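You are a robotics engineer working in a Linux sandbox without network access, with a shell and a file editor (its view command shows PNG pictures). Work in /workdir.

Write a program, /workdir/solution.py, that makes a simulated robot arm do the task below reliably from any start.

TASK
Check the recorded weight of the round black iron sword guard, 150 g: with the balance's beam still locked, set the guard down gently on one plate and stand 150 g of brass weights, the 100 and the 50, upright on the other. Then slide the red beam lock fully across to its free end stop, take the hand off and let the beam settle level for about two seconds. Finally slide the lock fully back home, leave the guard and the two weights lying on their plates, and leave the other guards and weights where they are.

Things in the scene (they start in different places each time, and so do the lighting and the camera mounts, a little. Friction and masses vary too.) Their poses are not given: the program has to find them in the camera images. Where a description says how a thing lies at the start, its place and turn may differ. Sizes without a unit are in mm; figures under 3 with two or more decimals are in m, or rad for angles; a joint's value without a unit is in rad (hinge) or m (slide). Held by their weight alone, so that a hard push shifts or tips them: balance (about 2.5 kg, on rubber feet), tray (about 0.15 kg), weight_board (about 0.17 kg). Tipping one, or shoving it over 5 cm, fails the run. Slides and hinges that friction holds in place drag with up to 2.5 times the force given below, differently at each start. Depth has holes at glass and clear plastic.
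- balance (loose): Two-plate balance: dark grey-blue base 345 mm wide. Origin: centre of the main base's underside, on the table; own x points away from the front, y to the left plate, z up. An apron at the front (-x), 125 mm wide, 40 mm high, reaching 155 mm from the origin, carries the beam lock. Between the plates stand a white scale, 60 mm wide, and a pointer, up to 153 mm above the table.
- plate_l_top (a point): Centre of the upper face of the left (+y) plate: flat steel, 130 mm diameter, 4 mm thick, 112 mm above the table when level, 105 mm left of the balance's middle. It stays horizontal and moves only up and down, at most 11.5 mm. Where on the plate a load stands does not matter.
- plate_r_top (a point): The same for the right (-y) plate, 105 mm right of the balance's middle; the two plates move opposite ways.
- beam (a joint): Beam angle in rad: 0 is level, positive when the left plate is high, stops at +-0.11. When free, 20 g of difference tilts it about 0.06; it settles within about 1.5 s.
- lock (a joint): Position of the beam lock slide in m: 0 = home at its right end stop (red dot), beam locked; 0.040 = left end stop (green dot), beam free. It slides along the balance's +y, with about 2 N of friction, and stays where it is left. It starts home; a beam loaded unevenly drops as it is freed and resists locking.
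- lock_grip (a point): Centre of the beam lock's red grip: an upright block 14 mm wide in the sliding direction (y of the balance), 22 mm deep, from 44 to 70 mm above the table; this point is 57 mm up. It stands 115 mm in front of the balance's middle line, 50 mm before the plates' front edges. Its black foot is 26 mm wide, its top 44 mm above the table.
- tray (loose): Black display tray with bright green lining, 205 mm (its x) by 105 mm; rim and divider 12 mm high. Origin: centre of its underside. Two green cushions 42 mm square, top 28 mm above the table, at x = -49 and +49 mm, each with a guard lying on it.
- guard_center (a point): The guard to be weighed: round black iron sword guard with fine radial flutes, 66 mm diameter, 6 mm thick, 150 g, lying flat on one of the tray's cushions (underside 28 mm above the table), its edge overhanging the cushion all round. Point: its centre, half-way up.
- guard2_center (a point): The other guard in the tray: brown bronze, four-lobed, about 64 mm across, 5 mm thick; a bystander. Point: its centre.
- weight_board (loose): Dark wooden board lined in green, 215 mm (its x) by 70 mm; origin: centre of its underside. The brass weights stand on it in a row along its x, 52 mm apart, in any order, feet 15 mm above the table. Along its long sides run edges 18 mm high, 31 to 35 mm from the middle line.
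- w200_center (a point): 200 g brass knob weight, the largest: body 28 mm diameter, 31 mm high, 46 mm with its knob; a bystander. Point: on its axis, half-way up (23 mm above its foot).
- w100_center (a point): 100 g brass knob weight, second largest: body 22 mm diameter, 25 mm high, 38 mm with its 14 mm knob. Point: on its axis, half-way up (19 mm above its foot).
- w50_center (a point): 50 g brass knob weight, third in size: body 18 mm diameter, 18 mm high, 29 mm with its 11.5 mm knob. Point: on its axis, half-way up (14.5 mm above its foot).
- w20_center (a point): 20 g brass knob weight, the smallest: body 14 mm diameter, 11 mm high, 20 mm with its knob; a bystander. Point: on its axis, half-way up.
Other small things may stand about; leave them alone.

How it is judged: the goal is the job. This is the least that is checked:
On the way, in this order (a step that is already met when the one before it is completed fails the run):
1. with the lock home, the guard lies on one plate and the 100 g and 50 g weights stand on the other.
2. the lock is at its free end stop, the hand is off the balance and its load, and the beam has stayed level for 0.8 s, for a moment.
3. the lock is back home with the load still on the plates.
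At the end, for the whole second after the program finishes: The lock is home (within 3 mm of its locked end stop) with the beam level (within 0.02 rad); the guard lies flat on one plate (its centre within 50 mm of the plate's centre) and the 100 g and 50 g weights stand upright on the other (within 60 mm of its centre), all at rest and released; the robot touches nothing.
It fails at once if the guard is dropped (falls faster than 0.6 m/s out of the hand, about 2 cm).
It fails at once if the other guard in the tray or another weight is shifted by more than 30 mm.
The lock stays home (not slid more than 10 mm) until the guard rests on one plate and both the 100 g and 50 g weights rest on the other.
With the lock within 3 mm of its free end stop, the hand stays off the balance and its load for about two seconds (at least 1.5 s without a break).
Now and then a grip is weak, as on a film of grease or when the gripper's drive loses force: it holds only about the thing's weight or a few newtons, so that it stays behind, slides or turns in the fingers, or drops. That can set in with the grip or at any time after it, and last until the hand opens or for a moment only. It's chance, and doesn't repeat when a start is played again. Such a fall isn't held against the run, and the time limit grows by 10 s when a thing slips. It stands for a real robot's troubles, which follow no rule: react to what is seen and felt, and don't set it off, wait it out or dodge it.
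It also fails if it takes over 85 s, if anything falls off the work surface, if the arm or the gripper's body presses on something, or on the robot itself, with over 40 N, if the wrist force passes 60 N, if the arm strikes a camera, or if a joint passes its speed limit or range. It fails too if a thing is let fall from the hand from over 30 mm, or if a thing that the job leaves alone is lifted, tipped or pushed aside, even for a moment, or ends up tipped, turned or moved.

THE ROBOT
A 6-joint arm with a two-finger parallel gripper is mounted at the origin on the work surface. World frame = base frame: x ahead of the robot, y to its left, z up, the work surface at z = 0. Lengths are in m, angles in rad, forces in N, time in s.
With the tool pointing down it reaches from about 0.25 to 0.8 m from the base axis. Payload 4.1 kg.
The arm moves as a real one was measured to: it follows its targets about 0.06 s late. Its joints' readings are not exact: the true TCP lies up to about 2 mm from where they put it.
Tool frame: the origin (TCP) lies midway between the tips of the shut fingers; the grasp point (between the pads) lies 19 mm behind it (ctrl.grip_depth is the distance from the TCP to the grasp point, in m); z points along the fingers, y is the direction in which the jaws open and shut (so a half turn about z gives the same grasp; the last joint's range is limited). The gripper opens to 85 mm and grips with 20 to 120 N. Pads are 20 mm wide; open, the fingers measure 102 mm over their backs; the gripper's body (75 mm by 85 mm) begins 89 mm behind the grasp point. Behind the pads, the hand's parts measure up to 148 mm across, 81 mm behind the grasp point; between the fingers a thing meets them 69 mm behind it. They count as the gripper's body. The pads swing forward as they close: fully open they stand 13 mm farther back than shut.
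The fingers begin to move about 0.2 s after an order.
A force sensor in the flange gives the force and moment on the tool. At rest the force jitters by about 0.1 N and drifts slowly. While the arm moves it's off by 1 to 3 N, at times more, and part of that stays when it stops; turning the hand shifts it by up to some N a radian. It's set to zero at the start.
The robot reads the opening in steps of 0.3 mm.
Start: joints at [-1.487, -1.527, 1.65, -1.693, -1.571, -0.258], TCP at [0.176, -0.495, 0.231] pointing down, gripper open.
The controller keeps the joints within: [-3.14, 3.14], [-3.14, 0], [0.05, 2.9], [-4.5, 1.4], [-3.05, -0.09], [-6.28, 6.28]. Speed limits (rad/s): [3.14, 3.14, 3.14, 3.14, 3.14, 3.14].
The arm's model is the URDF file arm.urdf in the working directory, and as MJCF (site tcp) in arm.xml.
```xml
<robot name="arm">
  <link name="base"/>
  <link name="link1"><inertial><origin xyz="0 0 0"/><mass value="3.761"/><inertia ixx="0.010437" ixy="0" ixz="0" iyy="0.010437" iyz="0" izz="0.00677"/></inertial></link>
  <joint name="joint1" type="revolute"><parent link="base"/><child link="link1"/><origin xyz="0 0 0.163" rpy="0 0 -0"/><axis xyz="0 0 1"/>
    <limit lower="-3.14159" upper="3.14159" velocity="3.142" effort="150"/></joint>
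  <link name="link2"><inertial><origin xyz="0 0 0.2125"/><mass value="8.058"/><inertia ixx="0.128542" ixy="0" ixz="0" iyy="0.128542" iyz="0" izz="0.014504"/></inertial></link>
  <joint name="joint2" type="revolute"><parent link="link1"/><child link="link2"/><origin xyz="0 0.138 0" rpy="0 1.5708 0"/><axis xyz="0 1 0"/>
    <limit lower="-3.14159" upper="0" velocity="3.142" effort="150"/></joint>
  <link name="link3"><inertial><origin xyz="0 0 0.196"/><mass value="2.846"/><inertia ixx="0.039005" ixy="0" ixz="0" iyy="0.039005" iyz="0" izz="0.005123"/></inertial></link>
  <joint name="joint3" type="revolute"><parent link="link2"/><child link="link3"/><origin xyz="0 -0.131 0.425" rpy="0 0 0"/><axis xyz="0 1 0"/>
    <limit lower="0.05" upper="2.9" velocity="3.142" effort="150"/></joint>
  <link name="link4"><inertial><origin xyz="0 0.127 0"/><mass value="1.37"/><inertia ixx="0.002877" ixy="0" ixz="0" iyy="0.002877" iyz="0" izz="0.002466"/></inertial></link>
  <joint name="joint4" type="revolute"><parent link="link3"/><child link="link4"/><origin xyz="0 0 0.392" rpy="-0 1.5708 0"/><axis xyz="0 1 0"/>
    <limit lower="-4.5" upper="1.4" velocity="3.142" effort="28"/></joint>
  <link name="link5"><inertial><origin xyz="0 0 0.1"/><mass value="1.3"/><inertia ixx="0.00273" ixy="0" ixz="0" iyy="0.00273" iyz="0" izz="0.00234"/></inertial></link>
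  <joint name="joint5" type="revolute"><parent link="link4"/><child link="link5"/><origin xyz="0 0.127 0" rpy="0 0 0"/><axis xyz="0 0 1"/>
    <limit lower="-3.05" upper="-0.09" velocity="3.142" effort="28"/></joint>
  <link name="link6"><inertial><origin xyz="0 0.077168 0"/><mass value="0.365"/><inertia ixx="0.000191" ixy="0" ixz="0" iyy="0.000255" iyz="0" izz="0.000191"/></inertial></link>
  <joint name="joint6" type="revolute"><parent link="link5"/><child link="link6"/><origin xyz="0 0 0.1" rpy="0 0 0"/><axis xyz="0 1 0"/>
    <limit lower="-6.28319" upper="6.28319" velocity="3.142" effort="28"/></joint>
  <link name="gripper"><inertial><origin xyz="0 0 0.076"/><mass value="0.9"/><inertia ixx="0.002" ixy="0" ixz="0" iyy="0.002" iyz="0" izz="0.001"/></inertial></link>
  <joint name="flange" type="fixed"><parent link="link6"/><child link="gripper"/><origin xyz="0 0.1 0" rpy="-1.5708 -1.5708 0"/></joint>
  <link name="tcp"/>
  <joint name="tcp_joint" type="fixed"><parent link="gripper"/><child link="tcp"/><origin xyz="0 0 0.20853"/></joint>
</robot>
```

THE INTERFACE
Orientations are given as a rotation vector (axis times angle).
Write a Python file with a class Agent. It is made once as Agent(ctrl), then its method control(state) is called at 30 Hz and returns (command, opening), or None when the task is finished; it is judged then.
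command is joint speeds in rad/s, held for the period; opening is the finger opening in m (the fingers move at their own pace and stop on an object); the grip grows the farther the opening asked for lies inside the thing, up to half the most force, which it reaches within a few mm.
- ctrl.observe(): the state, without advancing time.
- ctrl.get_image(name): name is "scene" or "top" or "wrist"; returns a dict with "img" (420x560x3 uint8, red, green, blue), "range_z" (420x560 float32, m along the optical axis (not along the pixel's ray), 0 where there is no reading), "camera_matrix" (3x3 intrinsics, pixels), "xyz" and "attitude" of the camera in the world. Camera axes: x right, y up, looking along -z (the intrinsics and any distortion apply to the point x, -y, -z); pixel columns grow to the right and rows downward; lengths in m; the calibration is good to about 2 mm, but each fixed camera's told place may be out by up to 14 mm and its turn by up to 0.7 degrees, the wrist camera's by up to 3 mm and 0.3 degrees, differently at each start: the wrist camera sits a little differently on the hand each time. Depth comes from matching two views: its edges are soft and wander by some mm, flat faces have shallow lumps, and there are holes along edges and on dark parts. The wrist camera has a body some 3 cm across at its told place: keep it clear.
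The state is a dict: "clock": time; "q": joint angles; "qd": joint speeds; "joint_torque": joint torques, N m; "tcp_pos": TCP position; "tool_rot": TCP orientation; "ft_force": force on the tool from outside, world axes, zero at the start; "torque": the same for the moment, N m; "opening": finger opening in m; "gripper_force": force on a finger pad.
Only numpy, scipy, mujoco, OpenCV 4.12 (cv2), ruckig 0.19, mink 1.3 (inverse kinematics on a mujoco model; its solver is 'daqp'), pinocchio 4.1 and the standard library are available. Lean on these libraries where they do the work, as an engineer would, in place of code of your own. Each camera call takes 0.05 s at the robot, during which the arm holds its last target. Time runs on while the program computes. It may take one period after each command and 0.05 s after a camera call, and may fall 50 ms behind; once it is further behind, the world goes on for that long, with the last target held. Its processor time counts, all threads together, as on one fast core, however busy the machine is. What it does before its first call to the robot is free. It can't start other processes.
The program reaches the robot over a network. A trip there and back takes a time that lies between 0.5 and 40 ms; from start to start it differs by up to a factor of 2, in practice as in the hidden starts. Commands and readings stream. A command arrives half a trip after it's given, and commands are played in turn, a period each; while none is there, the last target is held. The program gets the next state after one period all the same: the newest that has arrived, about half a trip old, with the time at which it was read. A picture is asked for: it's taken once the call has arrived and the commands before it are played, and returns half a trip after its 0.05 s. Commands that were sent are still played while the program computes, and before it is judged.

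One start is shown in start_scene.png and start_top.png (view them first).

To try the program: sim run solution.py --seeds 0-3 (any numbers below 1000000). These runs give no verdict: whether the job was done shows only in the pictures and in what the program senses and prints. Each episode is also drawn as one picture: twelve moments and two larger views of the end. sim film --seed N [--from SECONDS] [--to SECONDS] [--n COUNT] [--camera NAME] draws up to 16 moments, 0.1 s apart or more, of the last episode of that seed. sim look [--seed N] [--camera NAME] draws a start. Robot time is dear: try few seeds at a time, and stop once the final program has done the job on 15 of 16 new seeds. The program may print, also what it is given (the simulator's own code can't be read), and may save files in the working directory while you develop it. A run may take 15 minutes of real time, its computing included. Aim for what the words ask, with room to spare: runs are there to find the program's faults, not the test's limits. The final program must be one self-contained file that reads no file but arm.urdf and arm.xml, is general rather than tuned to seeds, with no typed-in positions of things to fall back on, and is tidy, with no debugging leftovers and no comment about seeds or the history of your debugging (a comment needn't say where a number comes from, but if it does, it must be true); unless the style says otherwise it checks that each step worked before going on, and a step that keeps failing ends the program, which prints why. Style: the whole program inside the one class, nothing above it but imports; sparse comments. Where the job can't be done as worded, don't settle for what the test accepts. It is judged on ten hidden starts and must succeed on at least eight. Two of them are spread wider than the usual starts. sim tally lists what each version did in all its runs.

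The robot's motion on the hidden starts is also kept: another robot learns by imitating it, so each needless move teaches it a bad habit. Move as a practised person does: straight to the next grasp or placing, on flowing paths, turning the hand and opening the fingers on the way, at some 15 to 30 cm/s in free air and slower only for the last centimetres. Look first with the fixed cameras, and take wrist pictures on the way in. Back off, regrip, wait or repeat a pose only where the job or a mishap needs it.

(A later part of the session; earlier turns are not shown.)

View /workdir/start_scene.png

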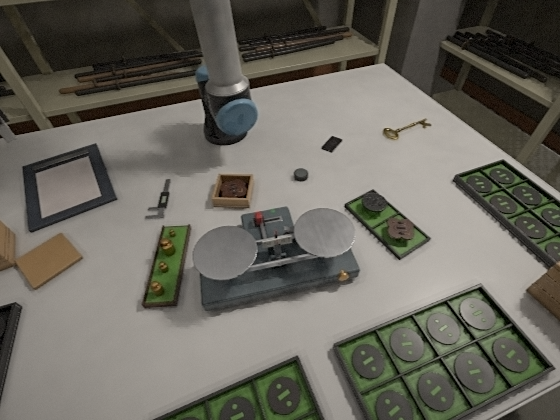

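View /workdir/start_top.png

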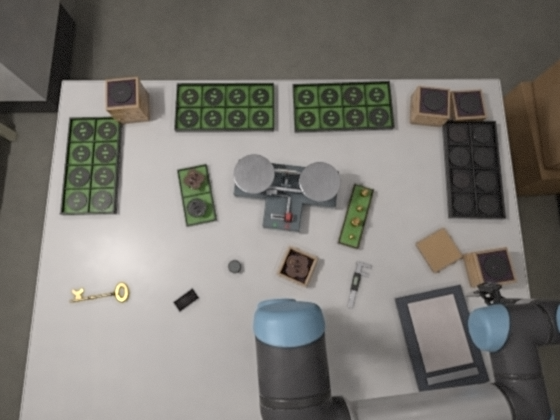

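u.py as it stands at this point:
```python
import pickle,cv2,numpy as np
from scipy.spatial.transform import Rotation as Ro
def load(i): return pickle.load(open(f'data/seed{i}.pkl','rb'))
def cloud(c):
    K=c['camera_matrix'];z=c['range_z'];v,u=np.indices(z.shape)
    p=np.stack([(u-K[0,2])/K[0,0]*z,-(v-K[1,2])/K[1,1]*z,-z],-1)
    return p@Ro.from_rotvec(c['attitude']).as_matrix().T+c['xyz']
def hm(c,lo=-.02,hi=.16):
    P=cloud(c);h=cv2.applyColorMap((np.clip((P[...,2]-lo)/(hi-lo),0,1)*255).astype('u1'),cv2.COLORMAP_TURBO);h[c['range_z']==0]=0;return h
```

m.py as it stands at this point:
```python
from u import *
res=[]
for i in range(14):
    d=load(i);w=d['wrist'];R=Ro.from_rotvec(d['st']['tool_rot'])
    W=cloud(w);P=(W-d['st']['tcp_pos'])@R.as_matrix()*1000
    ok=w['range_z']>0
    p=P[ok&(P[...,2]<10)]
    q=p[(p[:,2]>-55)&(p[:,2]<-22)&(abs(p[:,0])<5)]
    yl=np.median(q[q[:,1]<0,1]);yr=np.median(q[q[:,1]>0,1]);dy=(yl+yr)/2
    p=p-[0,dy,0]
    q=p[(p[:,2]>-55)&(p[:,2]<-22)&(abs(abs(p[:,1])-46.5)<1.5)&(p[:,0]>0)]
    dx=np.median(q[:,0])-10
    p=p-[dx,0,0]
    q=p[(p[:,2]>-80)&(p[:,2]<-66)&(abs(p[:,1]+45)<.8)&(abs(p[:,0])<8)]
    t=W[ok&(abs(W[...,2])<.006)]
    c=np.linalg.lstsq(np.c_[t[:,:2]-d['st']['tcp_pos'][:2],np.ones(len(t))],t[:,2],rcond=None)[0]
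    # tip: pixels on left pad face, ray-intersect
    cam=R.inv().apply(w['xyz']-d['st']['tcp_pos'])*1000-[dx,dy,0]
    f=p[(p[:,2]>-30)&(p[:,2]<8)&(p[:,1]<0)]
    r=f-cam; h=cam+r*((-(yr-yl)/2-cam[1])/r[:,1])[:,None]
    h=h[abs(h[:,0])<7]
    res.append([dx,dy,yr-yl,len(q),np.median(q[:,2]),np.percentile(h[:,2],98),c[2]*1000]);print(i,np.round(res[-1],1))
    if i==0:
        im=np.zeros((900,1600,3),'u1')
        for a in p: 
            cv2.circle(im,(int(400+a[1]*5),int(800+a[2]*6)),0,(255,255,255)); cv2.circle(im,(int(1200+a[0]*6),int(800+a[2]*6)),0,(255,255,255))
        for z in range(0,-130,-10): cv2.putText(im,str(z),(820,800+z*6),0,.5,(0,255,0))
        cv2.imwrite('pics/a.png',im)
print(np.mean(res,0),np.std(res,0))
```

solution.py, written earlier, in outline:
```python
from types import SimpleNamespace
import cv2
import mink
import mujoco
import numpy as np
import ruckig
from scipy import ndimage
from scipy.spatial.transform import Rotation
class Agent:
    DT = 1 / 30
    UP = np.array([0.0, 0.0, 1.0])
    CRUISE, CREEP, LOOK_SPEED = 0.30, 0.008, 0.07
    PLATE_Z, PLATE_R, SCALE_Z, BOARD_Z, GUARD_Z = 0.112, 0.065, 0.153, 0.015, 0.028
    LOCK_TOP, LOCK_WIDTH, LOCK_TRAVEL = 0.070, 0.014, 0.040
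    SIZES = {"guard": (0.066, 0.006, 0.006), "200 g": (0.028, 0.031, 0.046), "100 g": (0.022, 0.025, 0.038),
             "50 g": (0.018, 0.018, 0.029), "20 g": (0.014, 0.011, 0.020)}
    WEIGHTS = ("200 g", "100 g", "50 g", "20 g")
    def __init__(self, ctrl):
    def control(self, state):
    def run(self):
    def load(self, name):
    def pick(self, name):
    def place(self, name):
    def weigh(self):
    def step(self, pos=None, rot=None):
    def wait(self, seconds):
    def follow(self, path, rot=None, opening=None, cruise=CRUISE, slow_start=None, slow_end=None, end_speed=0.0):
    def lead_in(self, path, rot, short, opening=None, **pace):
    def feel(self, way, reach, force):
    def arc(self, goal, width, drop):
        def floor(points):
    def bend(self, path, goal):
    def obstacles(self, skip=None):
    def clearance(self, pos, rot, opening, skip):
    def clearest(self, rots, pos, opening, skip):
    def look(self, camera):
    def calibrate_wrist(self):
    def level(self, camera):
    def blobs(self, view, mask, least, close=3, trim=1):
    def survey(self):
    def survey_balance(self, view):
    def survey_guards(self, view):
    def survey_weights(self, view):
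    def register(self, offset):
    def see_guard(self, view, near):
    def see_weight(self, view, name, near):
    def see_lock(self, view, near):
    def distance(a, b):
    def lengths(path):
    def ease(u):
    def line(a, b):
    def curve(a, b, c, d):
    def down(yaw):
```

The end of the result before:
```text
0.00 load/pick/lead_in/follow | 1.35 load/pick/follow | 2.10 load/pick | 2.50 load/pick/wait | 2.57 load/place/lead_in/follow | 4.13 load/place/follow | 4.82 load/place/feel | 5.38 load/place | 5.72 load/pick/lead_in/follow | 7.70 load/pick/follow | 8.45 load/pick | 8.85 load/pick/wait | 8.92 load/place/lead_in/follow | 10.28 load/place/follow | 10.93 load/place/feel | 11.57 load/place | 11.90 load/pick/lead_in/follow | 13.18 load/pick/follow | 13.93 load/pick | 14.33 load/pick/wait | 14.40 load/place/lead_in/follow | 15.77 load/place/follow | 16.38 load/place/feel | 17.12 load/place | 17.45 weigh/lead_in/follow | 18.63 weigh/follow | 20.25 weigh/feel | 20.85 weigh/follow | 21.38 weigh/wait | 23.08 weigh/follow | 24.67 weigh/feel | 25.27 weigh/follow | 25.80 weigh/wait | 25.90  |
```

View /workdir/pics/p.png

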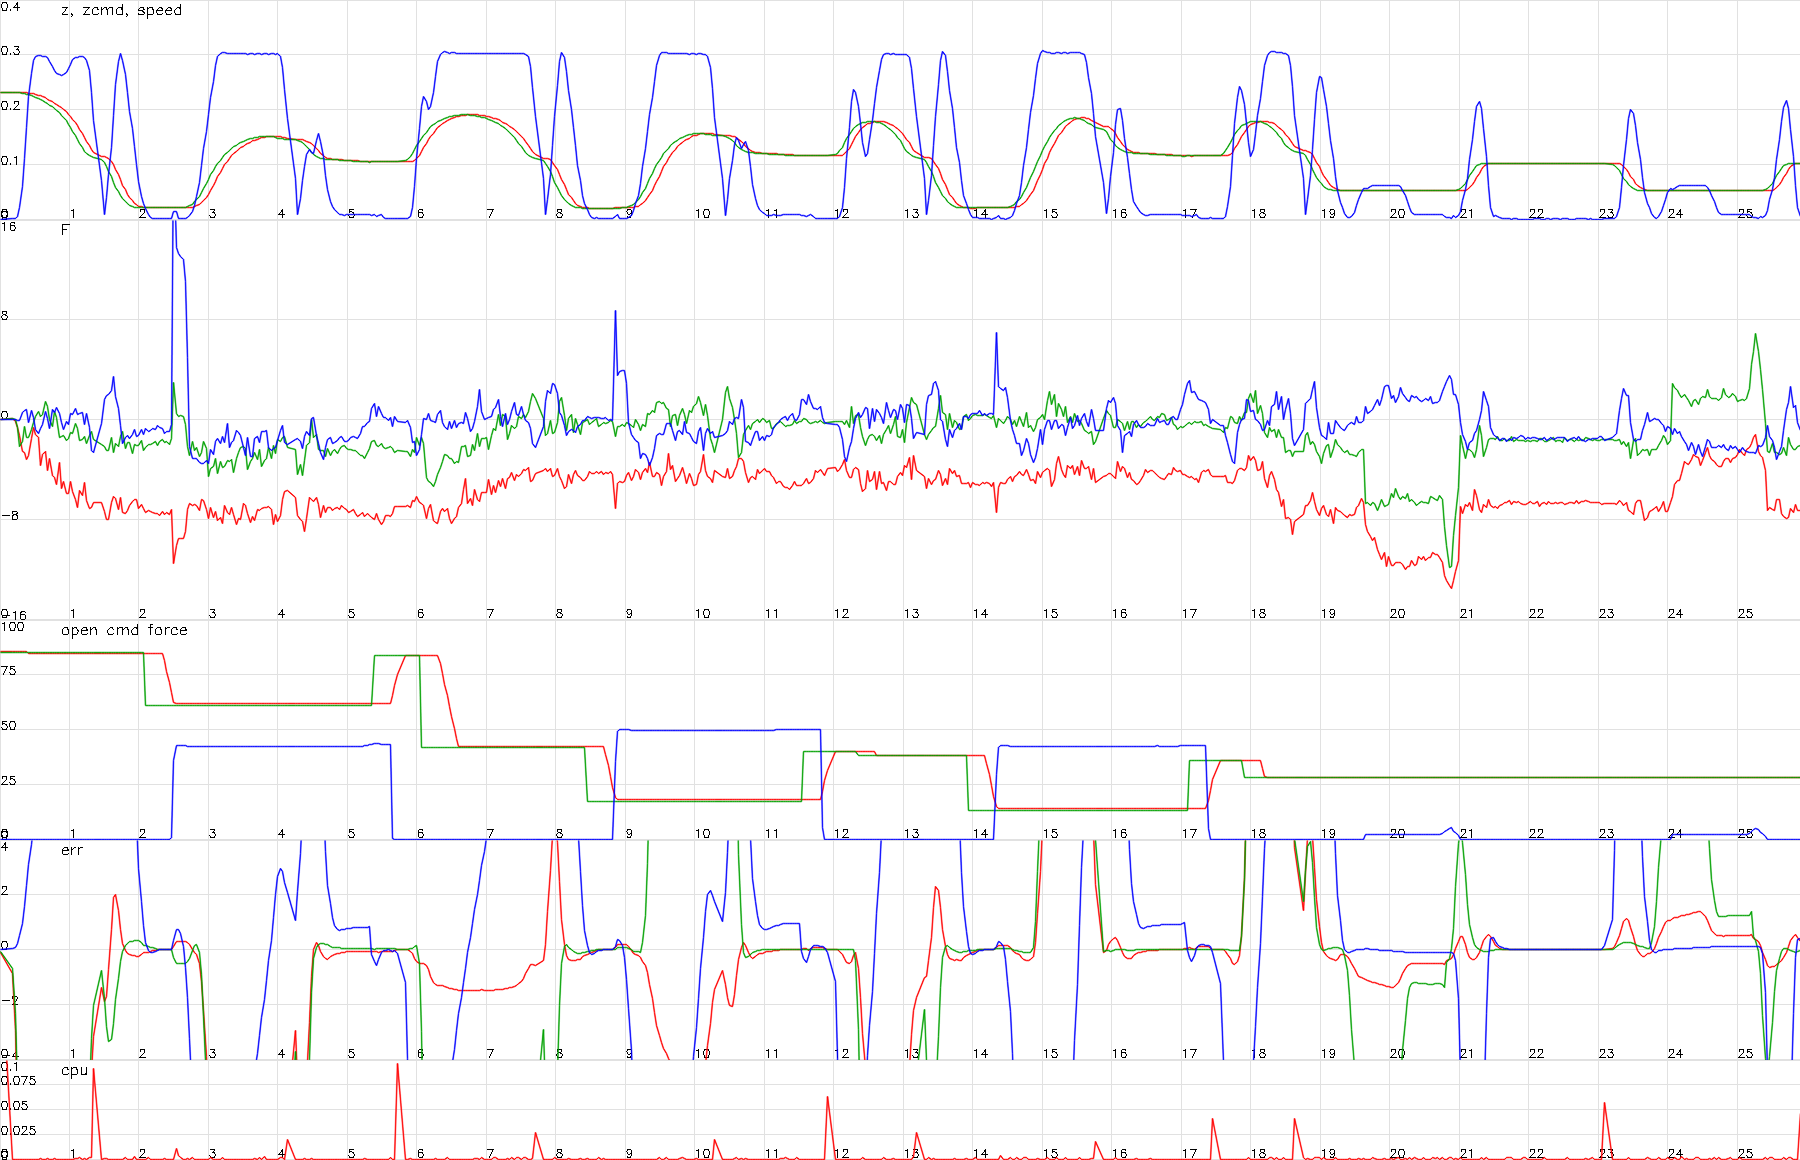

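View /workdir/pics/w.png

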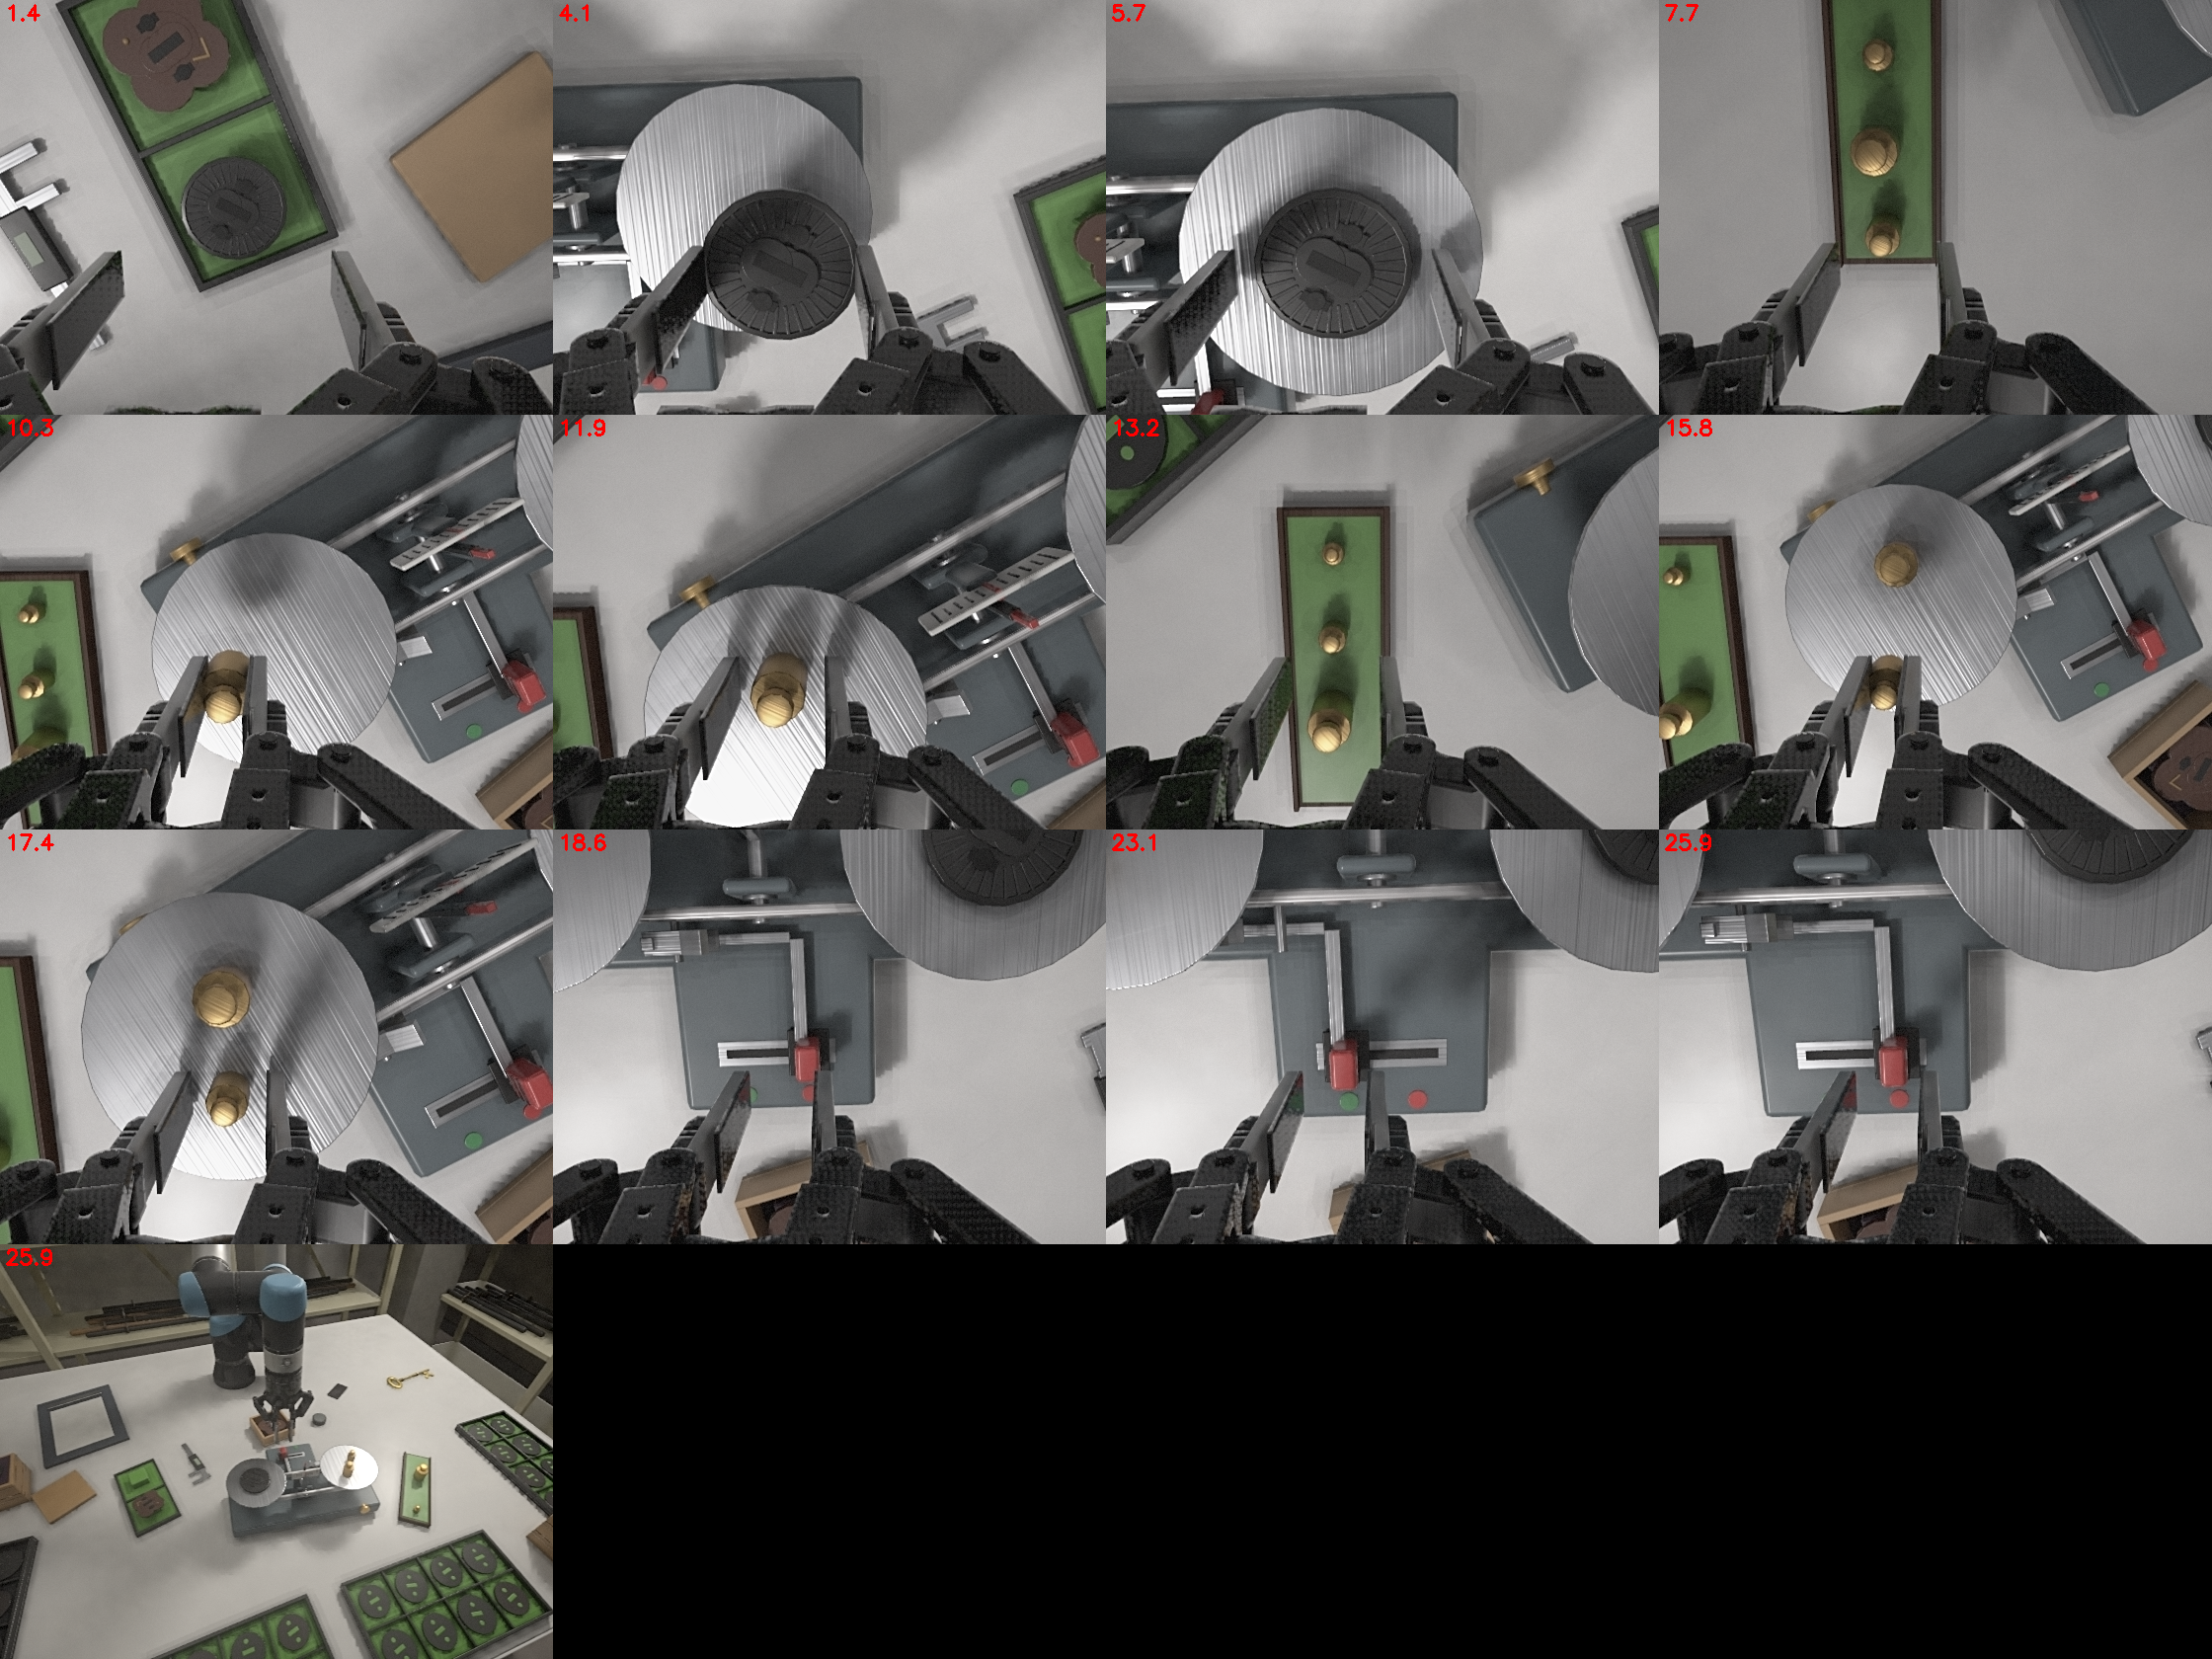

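```bash
cd /workdir; cat > m.py <<'E'
from u import *
import solution
d=pickle.load(open('logs/r0.pkl','rb'))
for l in d['log']:
    if 4.7<l['clock']<5.8 or 10.9<l['clock']<11.95 or 2.3<l['clock']<2.9: print('%.2f z %.1f fz %.2f op %.1f gf %.1f'%(l['clock'],l['tcp_pos'][2]*1e3,l['ft_force'][2],l['opening']*1e3,l['gripper_force']))
S=[s for s in d['shots'] if s[0]=='wrist'][1:]
class C:
    def get_image(s,n): return s.d
c=C();a=solution.Agent(c);a.fixes=d['fixes']
rows=[]
for k,(lo,hi) in zip((0,1,2,3,4,5,7,8),[(0,.04),(.11,.16),(.11,.125),(.01,.065),(.14,.2),(.11,.155),(.15,.21),(.11,.155)]):
    c.d=S[k][2];v=a.look('wrist')
    h=cv2.applyColorMap((np.clip((np.nan_to_num(v.z)-lo)/(hi-lo),0,1)*255).astype('u1'),cv2.COLORMAP_TURBO);h[np.isnan(v.z)]=0
    im=c.d['img'].astype('f4');r,g,b=im.transpose(2,0,1)
    o=np.zeros_like(h);o[...,2]=np.clip(v.warm*400,0,255);o[...,1]=np.clip((g-b)/(r+10)*500,0,255)
    rows.append(cv2.resize(np.hstack([h[130:350,120:340],o[130:350,120:340]]),None,fx=2,fy=2,interpolation=0))
    m=np.abs(v.z-.112)<.004
    print(k,np.median(v.z[m]) if m.any() else 0,S[k][3])
cv2.imwrite('pics/a.png',np.vstack([np.hstack(rows[i:i+2]) for i in range(0,8,2)]))
E
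python m.py
```

View /workdir/pics/a.png

```text
2.33 z 20.3 fz -0.72 op 84.9 gf 0.0
2.37 z 20.4 fz -1.12 op 81.3 gf 0.0
2.40 z 20.4 fz -0.98 op 76.5 gf 0.0
2.43 z 20.4 fz -0.96 op 71.6 gf 0.0
2.47 z 20.4 fz -0.37 op 66.7 gf 0.7
2.50 z 20.7 fz 22.10 op 62.5 gf 35.9
2.53 z 21.1 fz 13.78 op 61.9 gf 42.6
2.57 z 21.1 fz 13.30 op 61.9 gf 42.8
2.60 z 21.1 fz 13.08 op 61.9 gf 42.8
2.63 z 21.1 fz 12.84 op 61.9 gf 42.8
2.67 z 21.1 fz 11.08 op 61.9 gf 42.7
2.70 z 21.2 fz 4.99 op 61.9 gf 42.4
2.73 z 21.4 fz -2.19 op 61.9 gf 42.4
2.77 z 21.7 fz -3.13 op 61.9 gf 42.4
2.80 z 22.5 fz -3.14 op 61.9 gf 42.4
2.83 z 23.9 fz -3.10 op 61.9 gf 42.4
2.87 z 26.1 fz -3.46 op 61.9 gf 42.4
4.72 z 111.3 fz -1.63 op 61.9 gf 42.3
4.75 z 110.2 fz -1.47 op 61.9 gf 42.3
4.78 z 109.5 fz -1.92 op 61.9 gf 42.3
4.82 z 108.9 fz -1.82 op 61.9 gf 42.3
4.85 z 108.5 fz -1.72 op 61.9 gf 42.3
4.88 z 108.2 fz -1.47 op 61.9 gf 42.3
4.92 z 107.9 fz -1.40 op 61.9 gf 42.3
4.95 z 107.7 fz -1.78 op 61.9 gf 42.3
4.98 z 107.5 fz -1.74 op 61.9 gf 42.3
5.02 z 107.2 fz -1.71 op 61.9 gf 42.3
5.05 z 106.9 fz -1.42 op 61.9 gf 42.3
5.08 z 106.7 fz -1.38 op 61.9 gf 42.3
5.12 z 106.4 fz -1.43 op 61.9 gf 42.3
5.15 z 106.2 fz -1.51 op 61.9 gf 42.3
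5.18 z 105.9 fz -1.13 op 61.9 gf 42.4
5.22 z 105.6 fz -0.52 op 61.9 gf 42.5
5.25 z 105.4 fz -0.53 op 61.9 gf 42.6
5.28 z 105.1 fz -0.25 op 61.9 gf 42.9
5.32 z 104.9 fz -0.19 op 61.9 gf 43.1
5.35 z 104.6 fz 0.87 op 61.9 gf 43.3
5.38 z 104.4 fz 1.28 op 61.9 gf 43.6
5.42 z 104.2 fz 0.21 op 61.9 gf 43.6
5.45 z 104.5 fz 1.02 op 61.9 gf 43.4
5.48 z 104.7 fz 0.44 op 61.9 gf 43.2
5.52 z 104.8 fz 0.13 op 61.9 gf 43.1
5.55 z 104.8 fz 0.17 op 61.9 gf 43.1
5.58 z 104.8 fz -0.07 op 61.9 gf 43.1
5.62 z 104.8 fz 0.15 op 61.9 gf 43.1
5.65 z 104.8 fz -0.55 op 65.4 gf 0.4
5.68 z 104.8 fz 0.23 op 70.3 gf 0.0
5.72 z 104.8 fz -0.16 op 75.2 gf 0.0
10.93 z 120.7 fz -1.67 op 18.1 gf 49.7
10.97 z 120.3 fz -1.37 op 18.1 gf 49.7
11.00 z 120.0 fz -1.67 op 18.1 gf 49.7
11.03 z 119.7 fz -1.28 op 18.1 gf 49.7
11.07 z 119.5 fz -1.33 op 18.1 gf 49.7
11.10 z 119.2 fz -1.21 op 18.1 gf 49.7
11.13 z 119.0 fz -0.62 op 18.1 gf 49.8
11.17 z 118.8 fz -0.43 op 18.1 gf 49.8
11.20 z 118.5 fz -0.21 op 18.1 gf 49.8
11.23 z 118.3 fz 0.03 op 18.1 gf 49.8
11.27 z 118.0 fz 0.19 op 18.1 gf 49.8
11.30 z 117.8 fz 0.25 op 18.1 gf 49.8
11.33 z 117.5 fz -0.05 op 18.1 gf 49.8
11.37 z 117.3 fz 0.28 op 18.1 gf 49.8
11.40 z 117.0 fz 0.45 op 18.1 gf 49.8
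11.43 z 116.7 fz 0.01 op 18.1 gf 49.8
11.47 z 116.5 fz -0.07 op 18.1 gf 49.8
11.50 z 116.2 fz 0.39 op 18.1 gf 49.8
11.53 z 116.0 fz 1.58 op 18.1 gf 49.9
11.57 z 115.7 fz 1.62 op 18.1 gf 49.9
11.60 z 115.6 fz 1.20 op 18.1 gf 49.9
11.63 z 115.8 fz 2.04 op 18.1 gf 49.9
11.67 z 116.1 fz 1.46 op 18.1 gf 49.9
11.70 z 116.2 fz 0.84 op 18.1 gf 49.9
11.73 z 116.2 fz 0.87 op 18.1 gf 49.9
11.77 z 116.2 fz 0.84 op 18.1 gf 49.9
11.80 z 116.2 fz 1.01 op 18.1 gf 49.9
11.83 z 116.1 fz 0.19 op 21.7 gf 5.0
11.87 z 116.1 fz -0.22 op 26.6 gf 0.0
11.90 z 116.1 fz -0.31 op 31.4 gf 0.0
0 0.1119731 [ 0.36901167 -0.34268614  0.11427955]
1 0.11194357 [ 0.54048301 -0.09332134  0.14590479]
2 0.11032464 [ 0.55154762 -0.07750395  0.10483086]
3 0.113978826 [0.57141981 0.34928255 0.11185397]
4 0.11372034 [0.59814479 0.14042537 0.1532703 ]
5 0.11381 [0.60155345 0.11661052 0.11603635]
7 0.11294449 [0.56669252 0.14351536 0.16983513]
8 0.1121341 [0.56658371 0.14331477 0.11539338]
```

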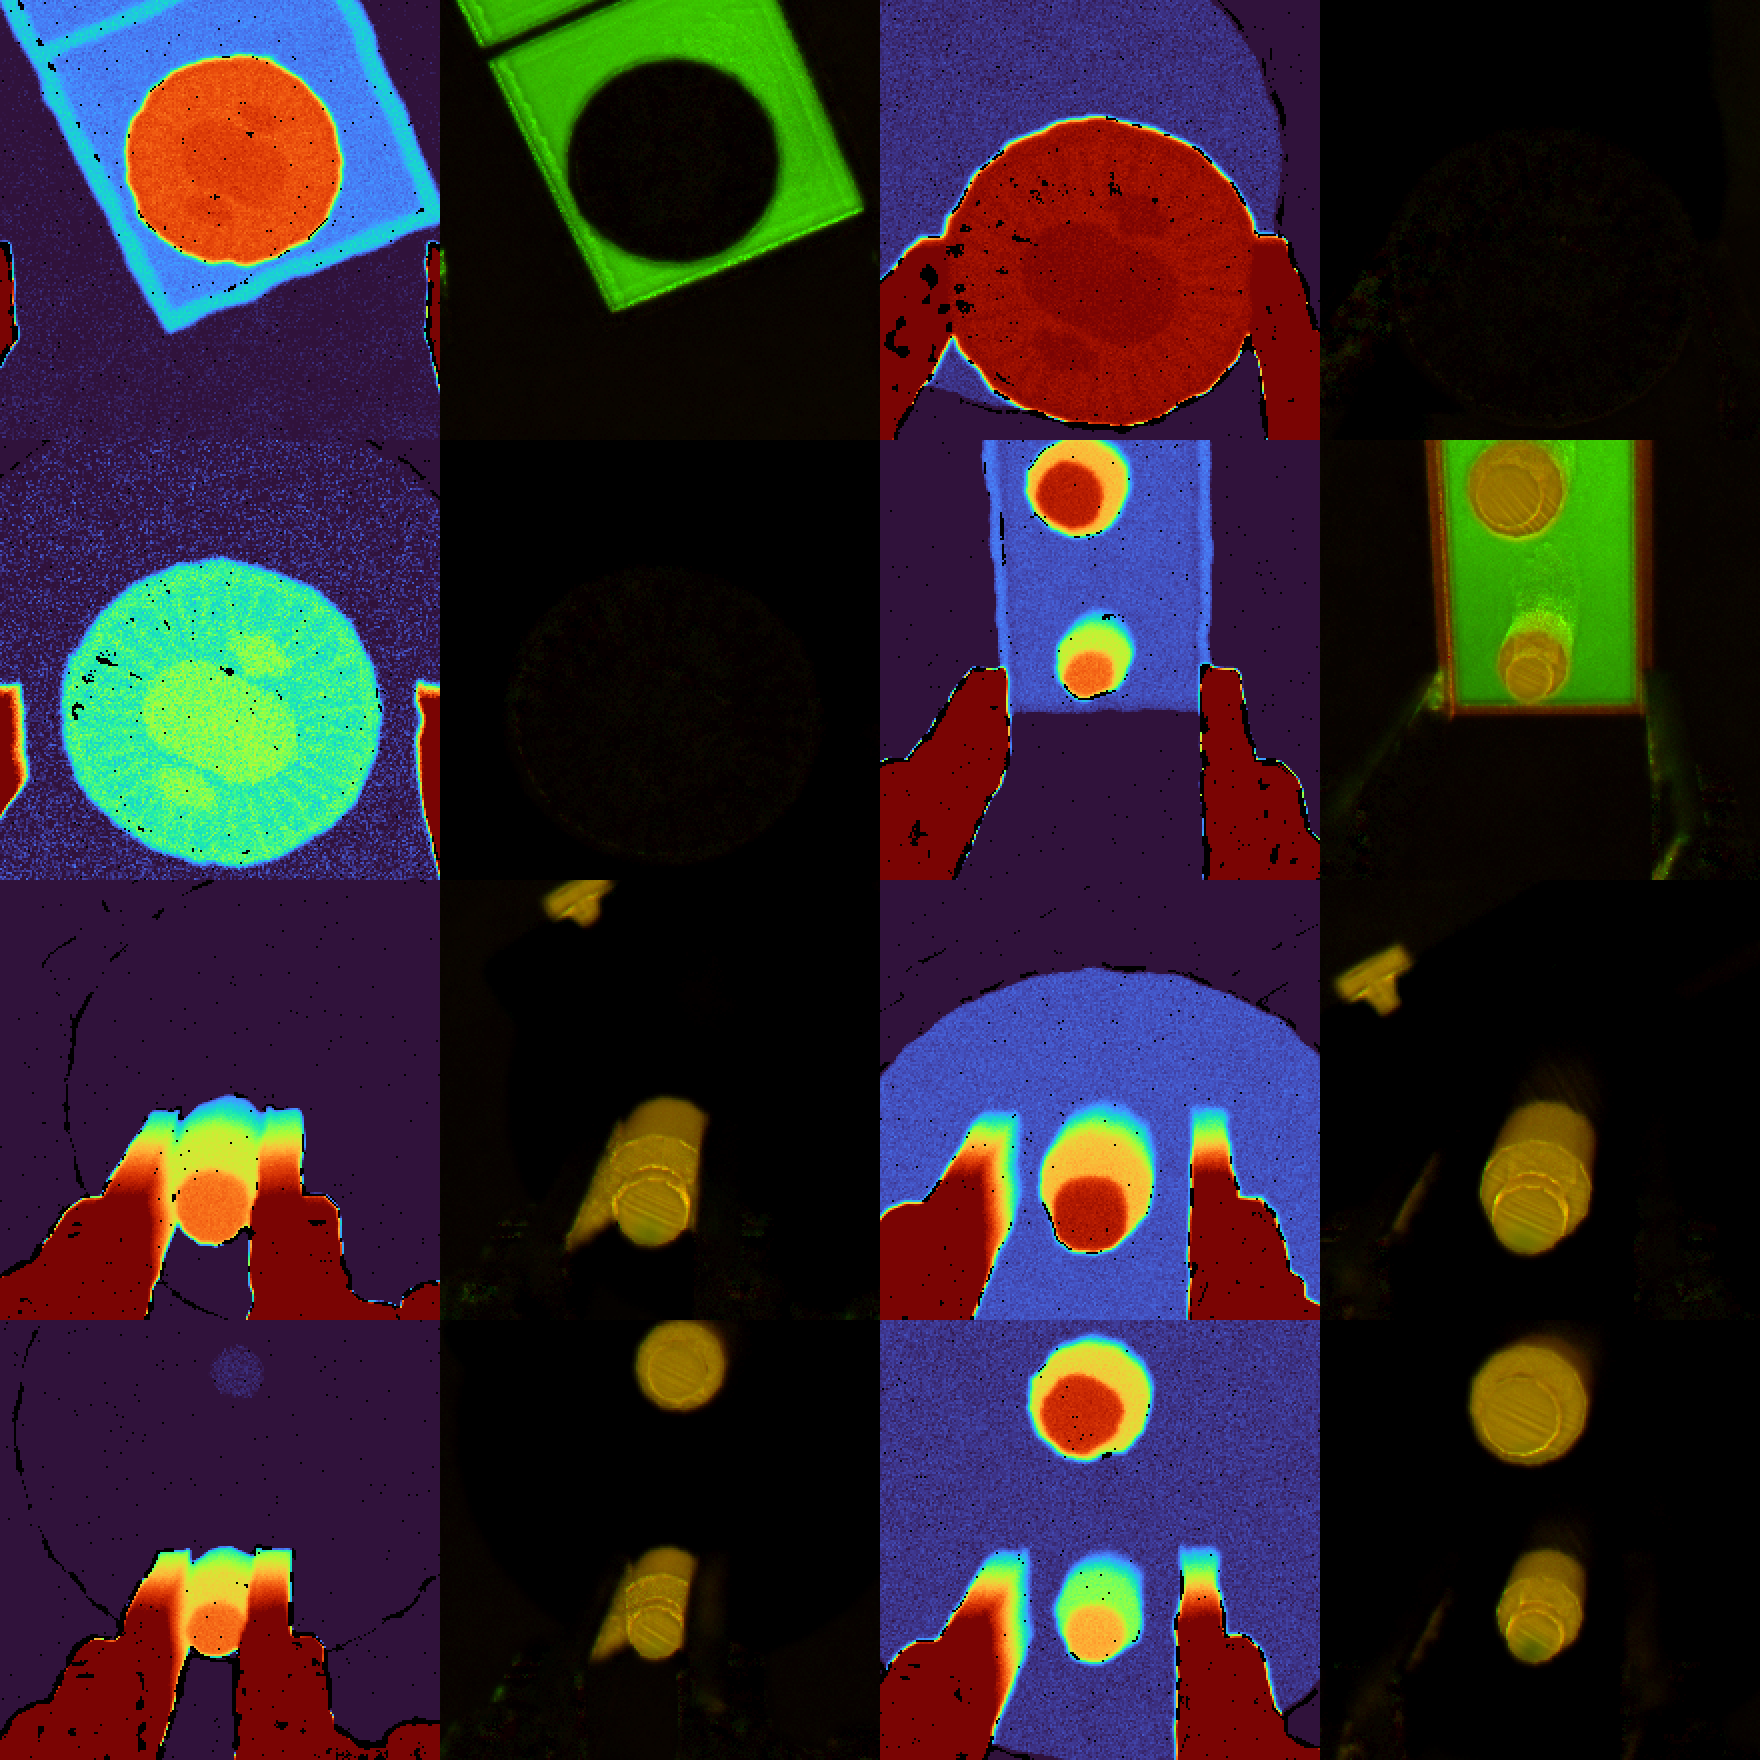

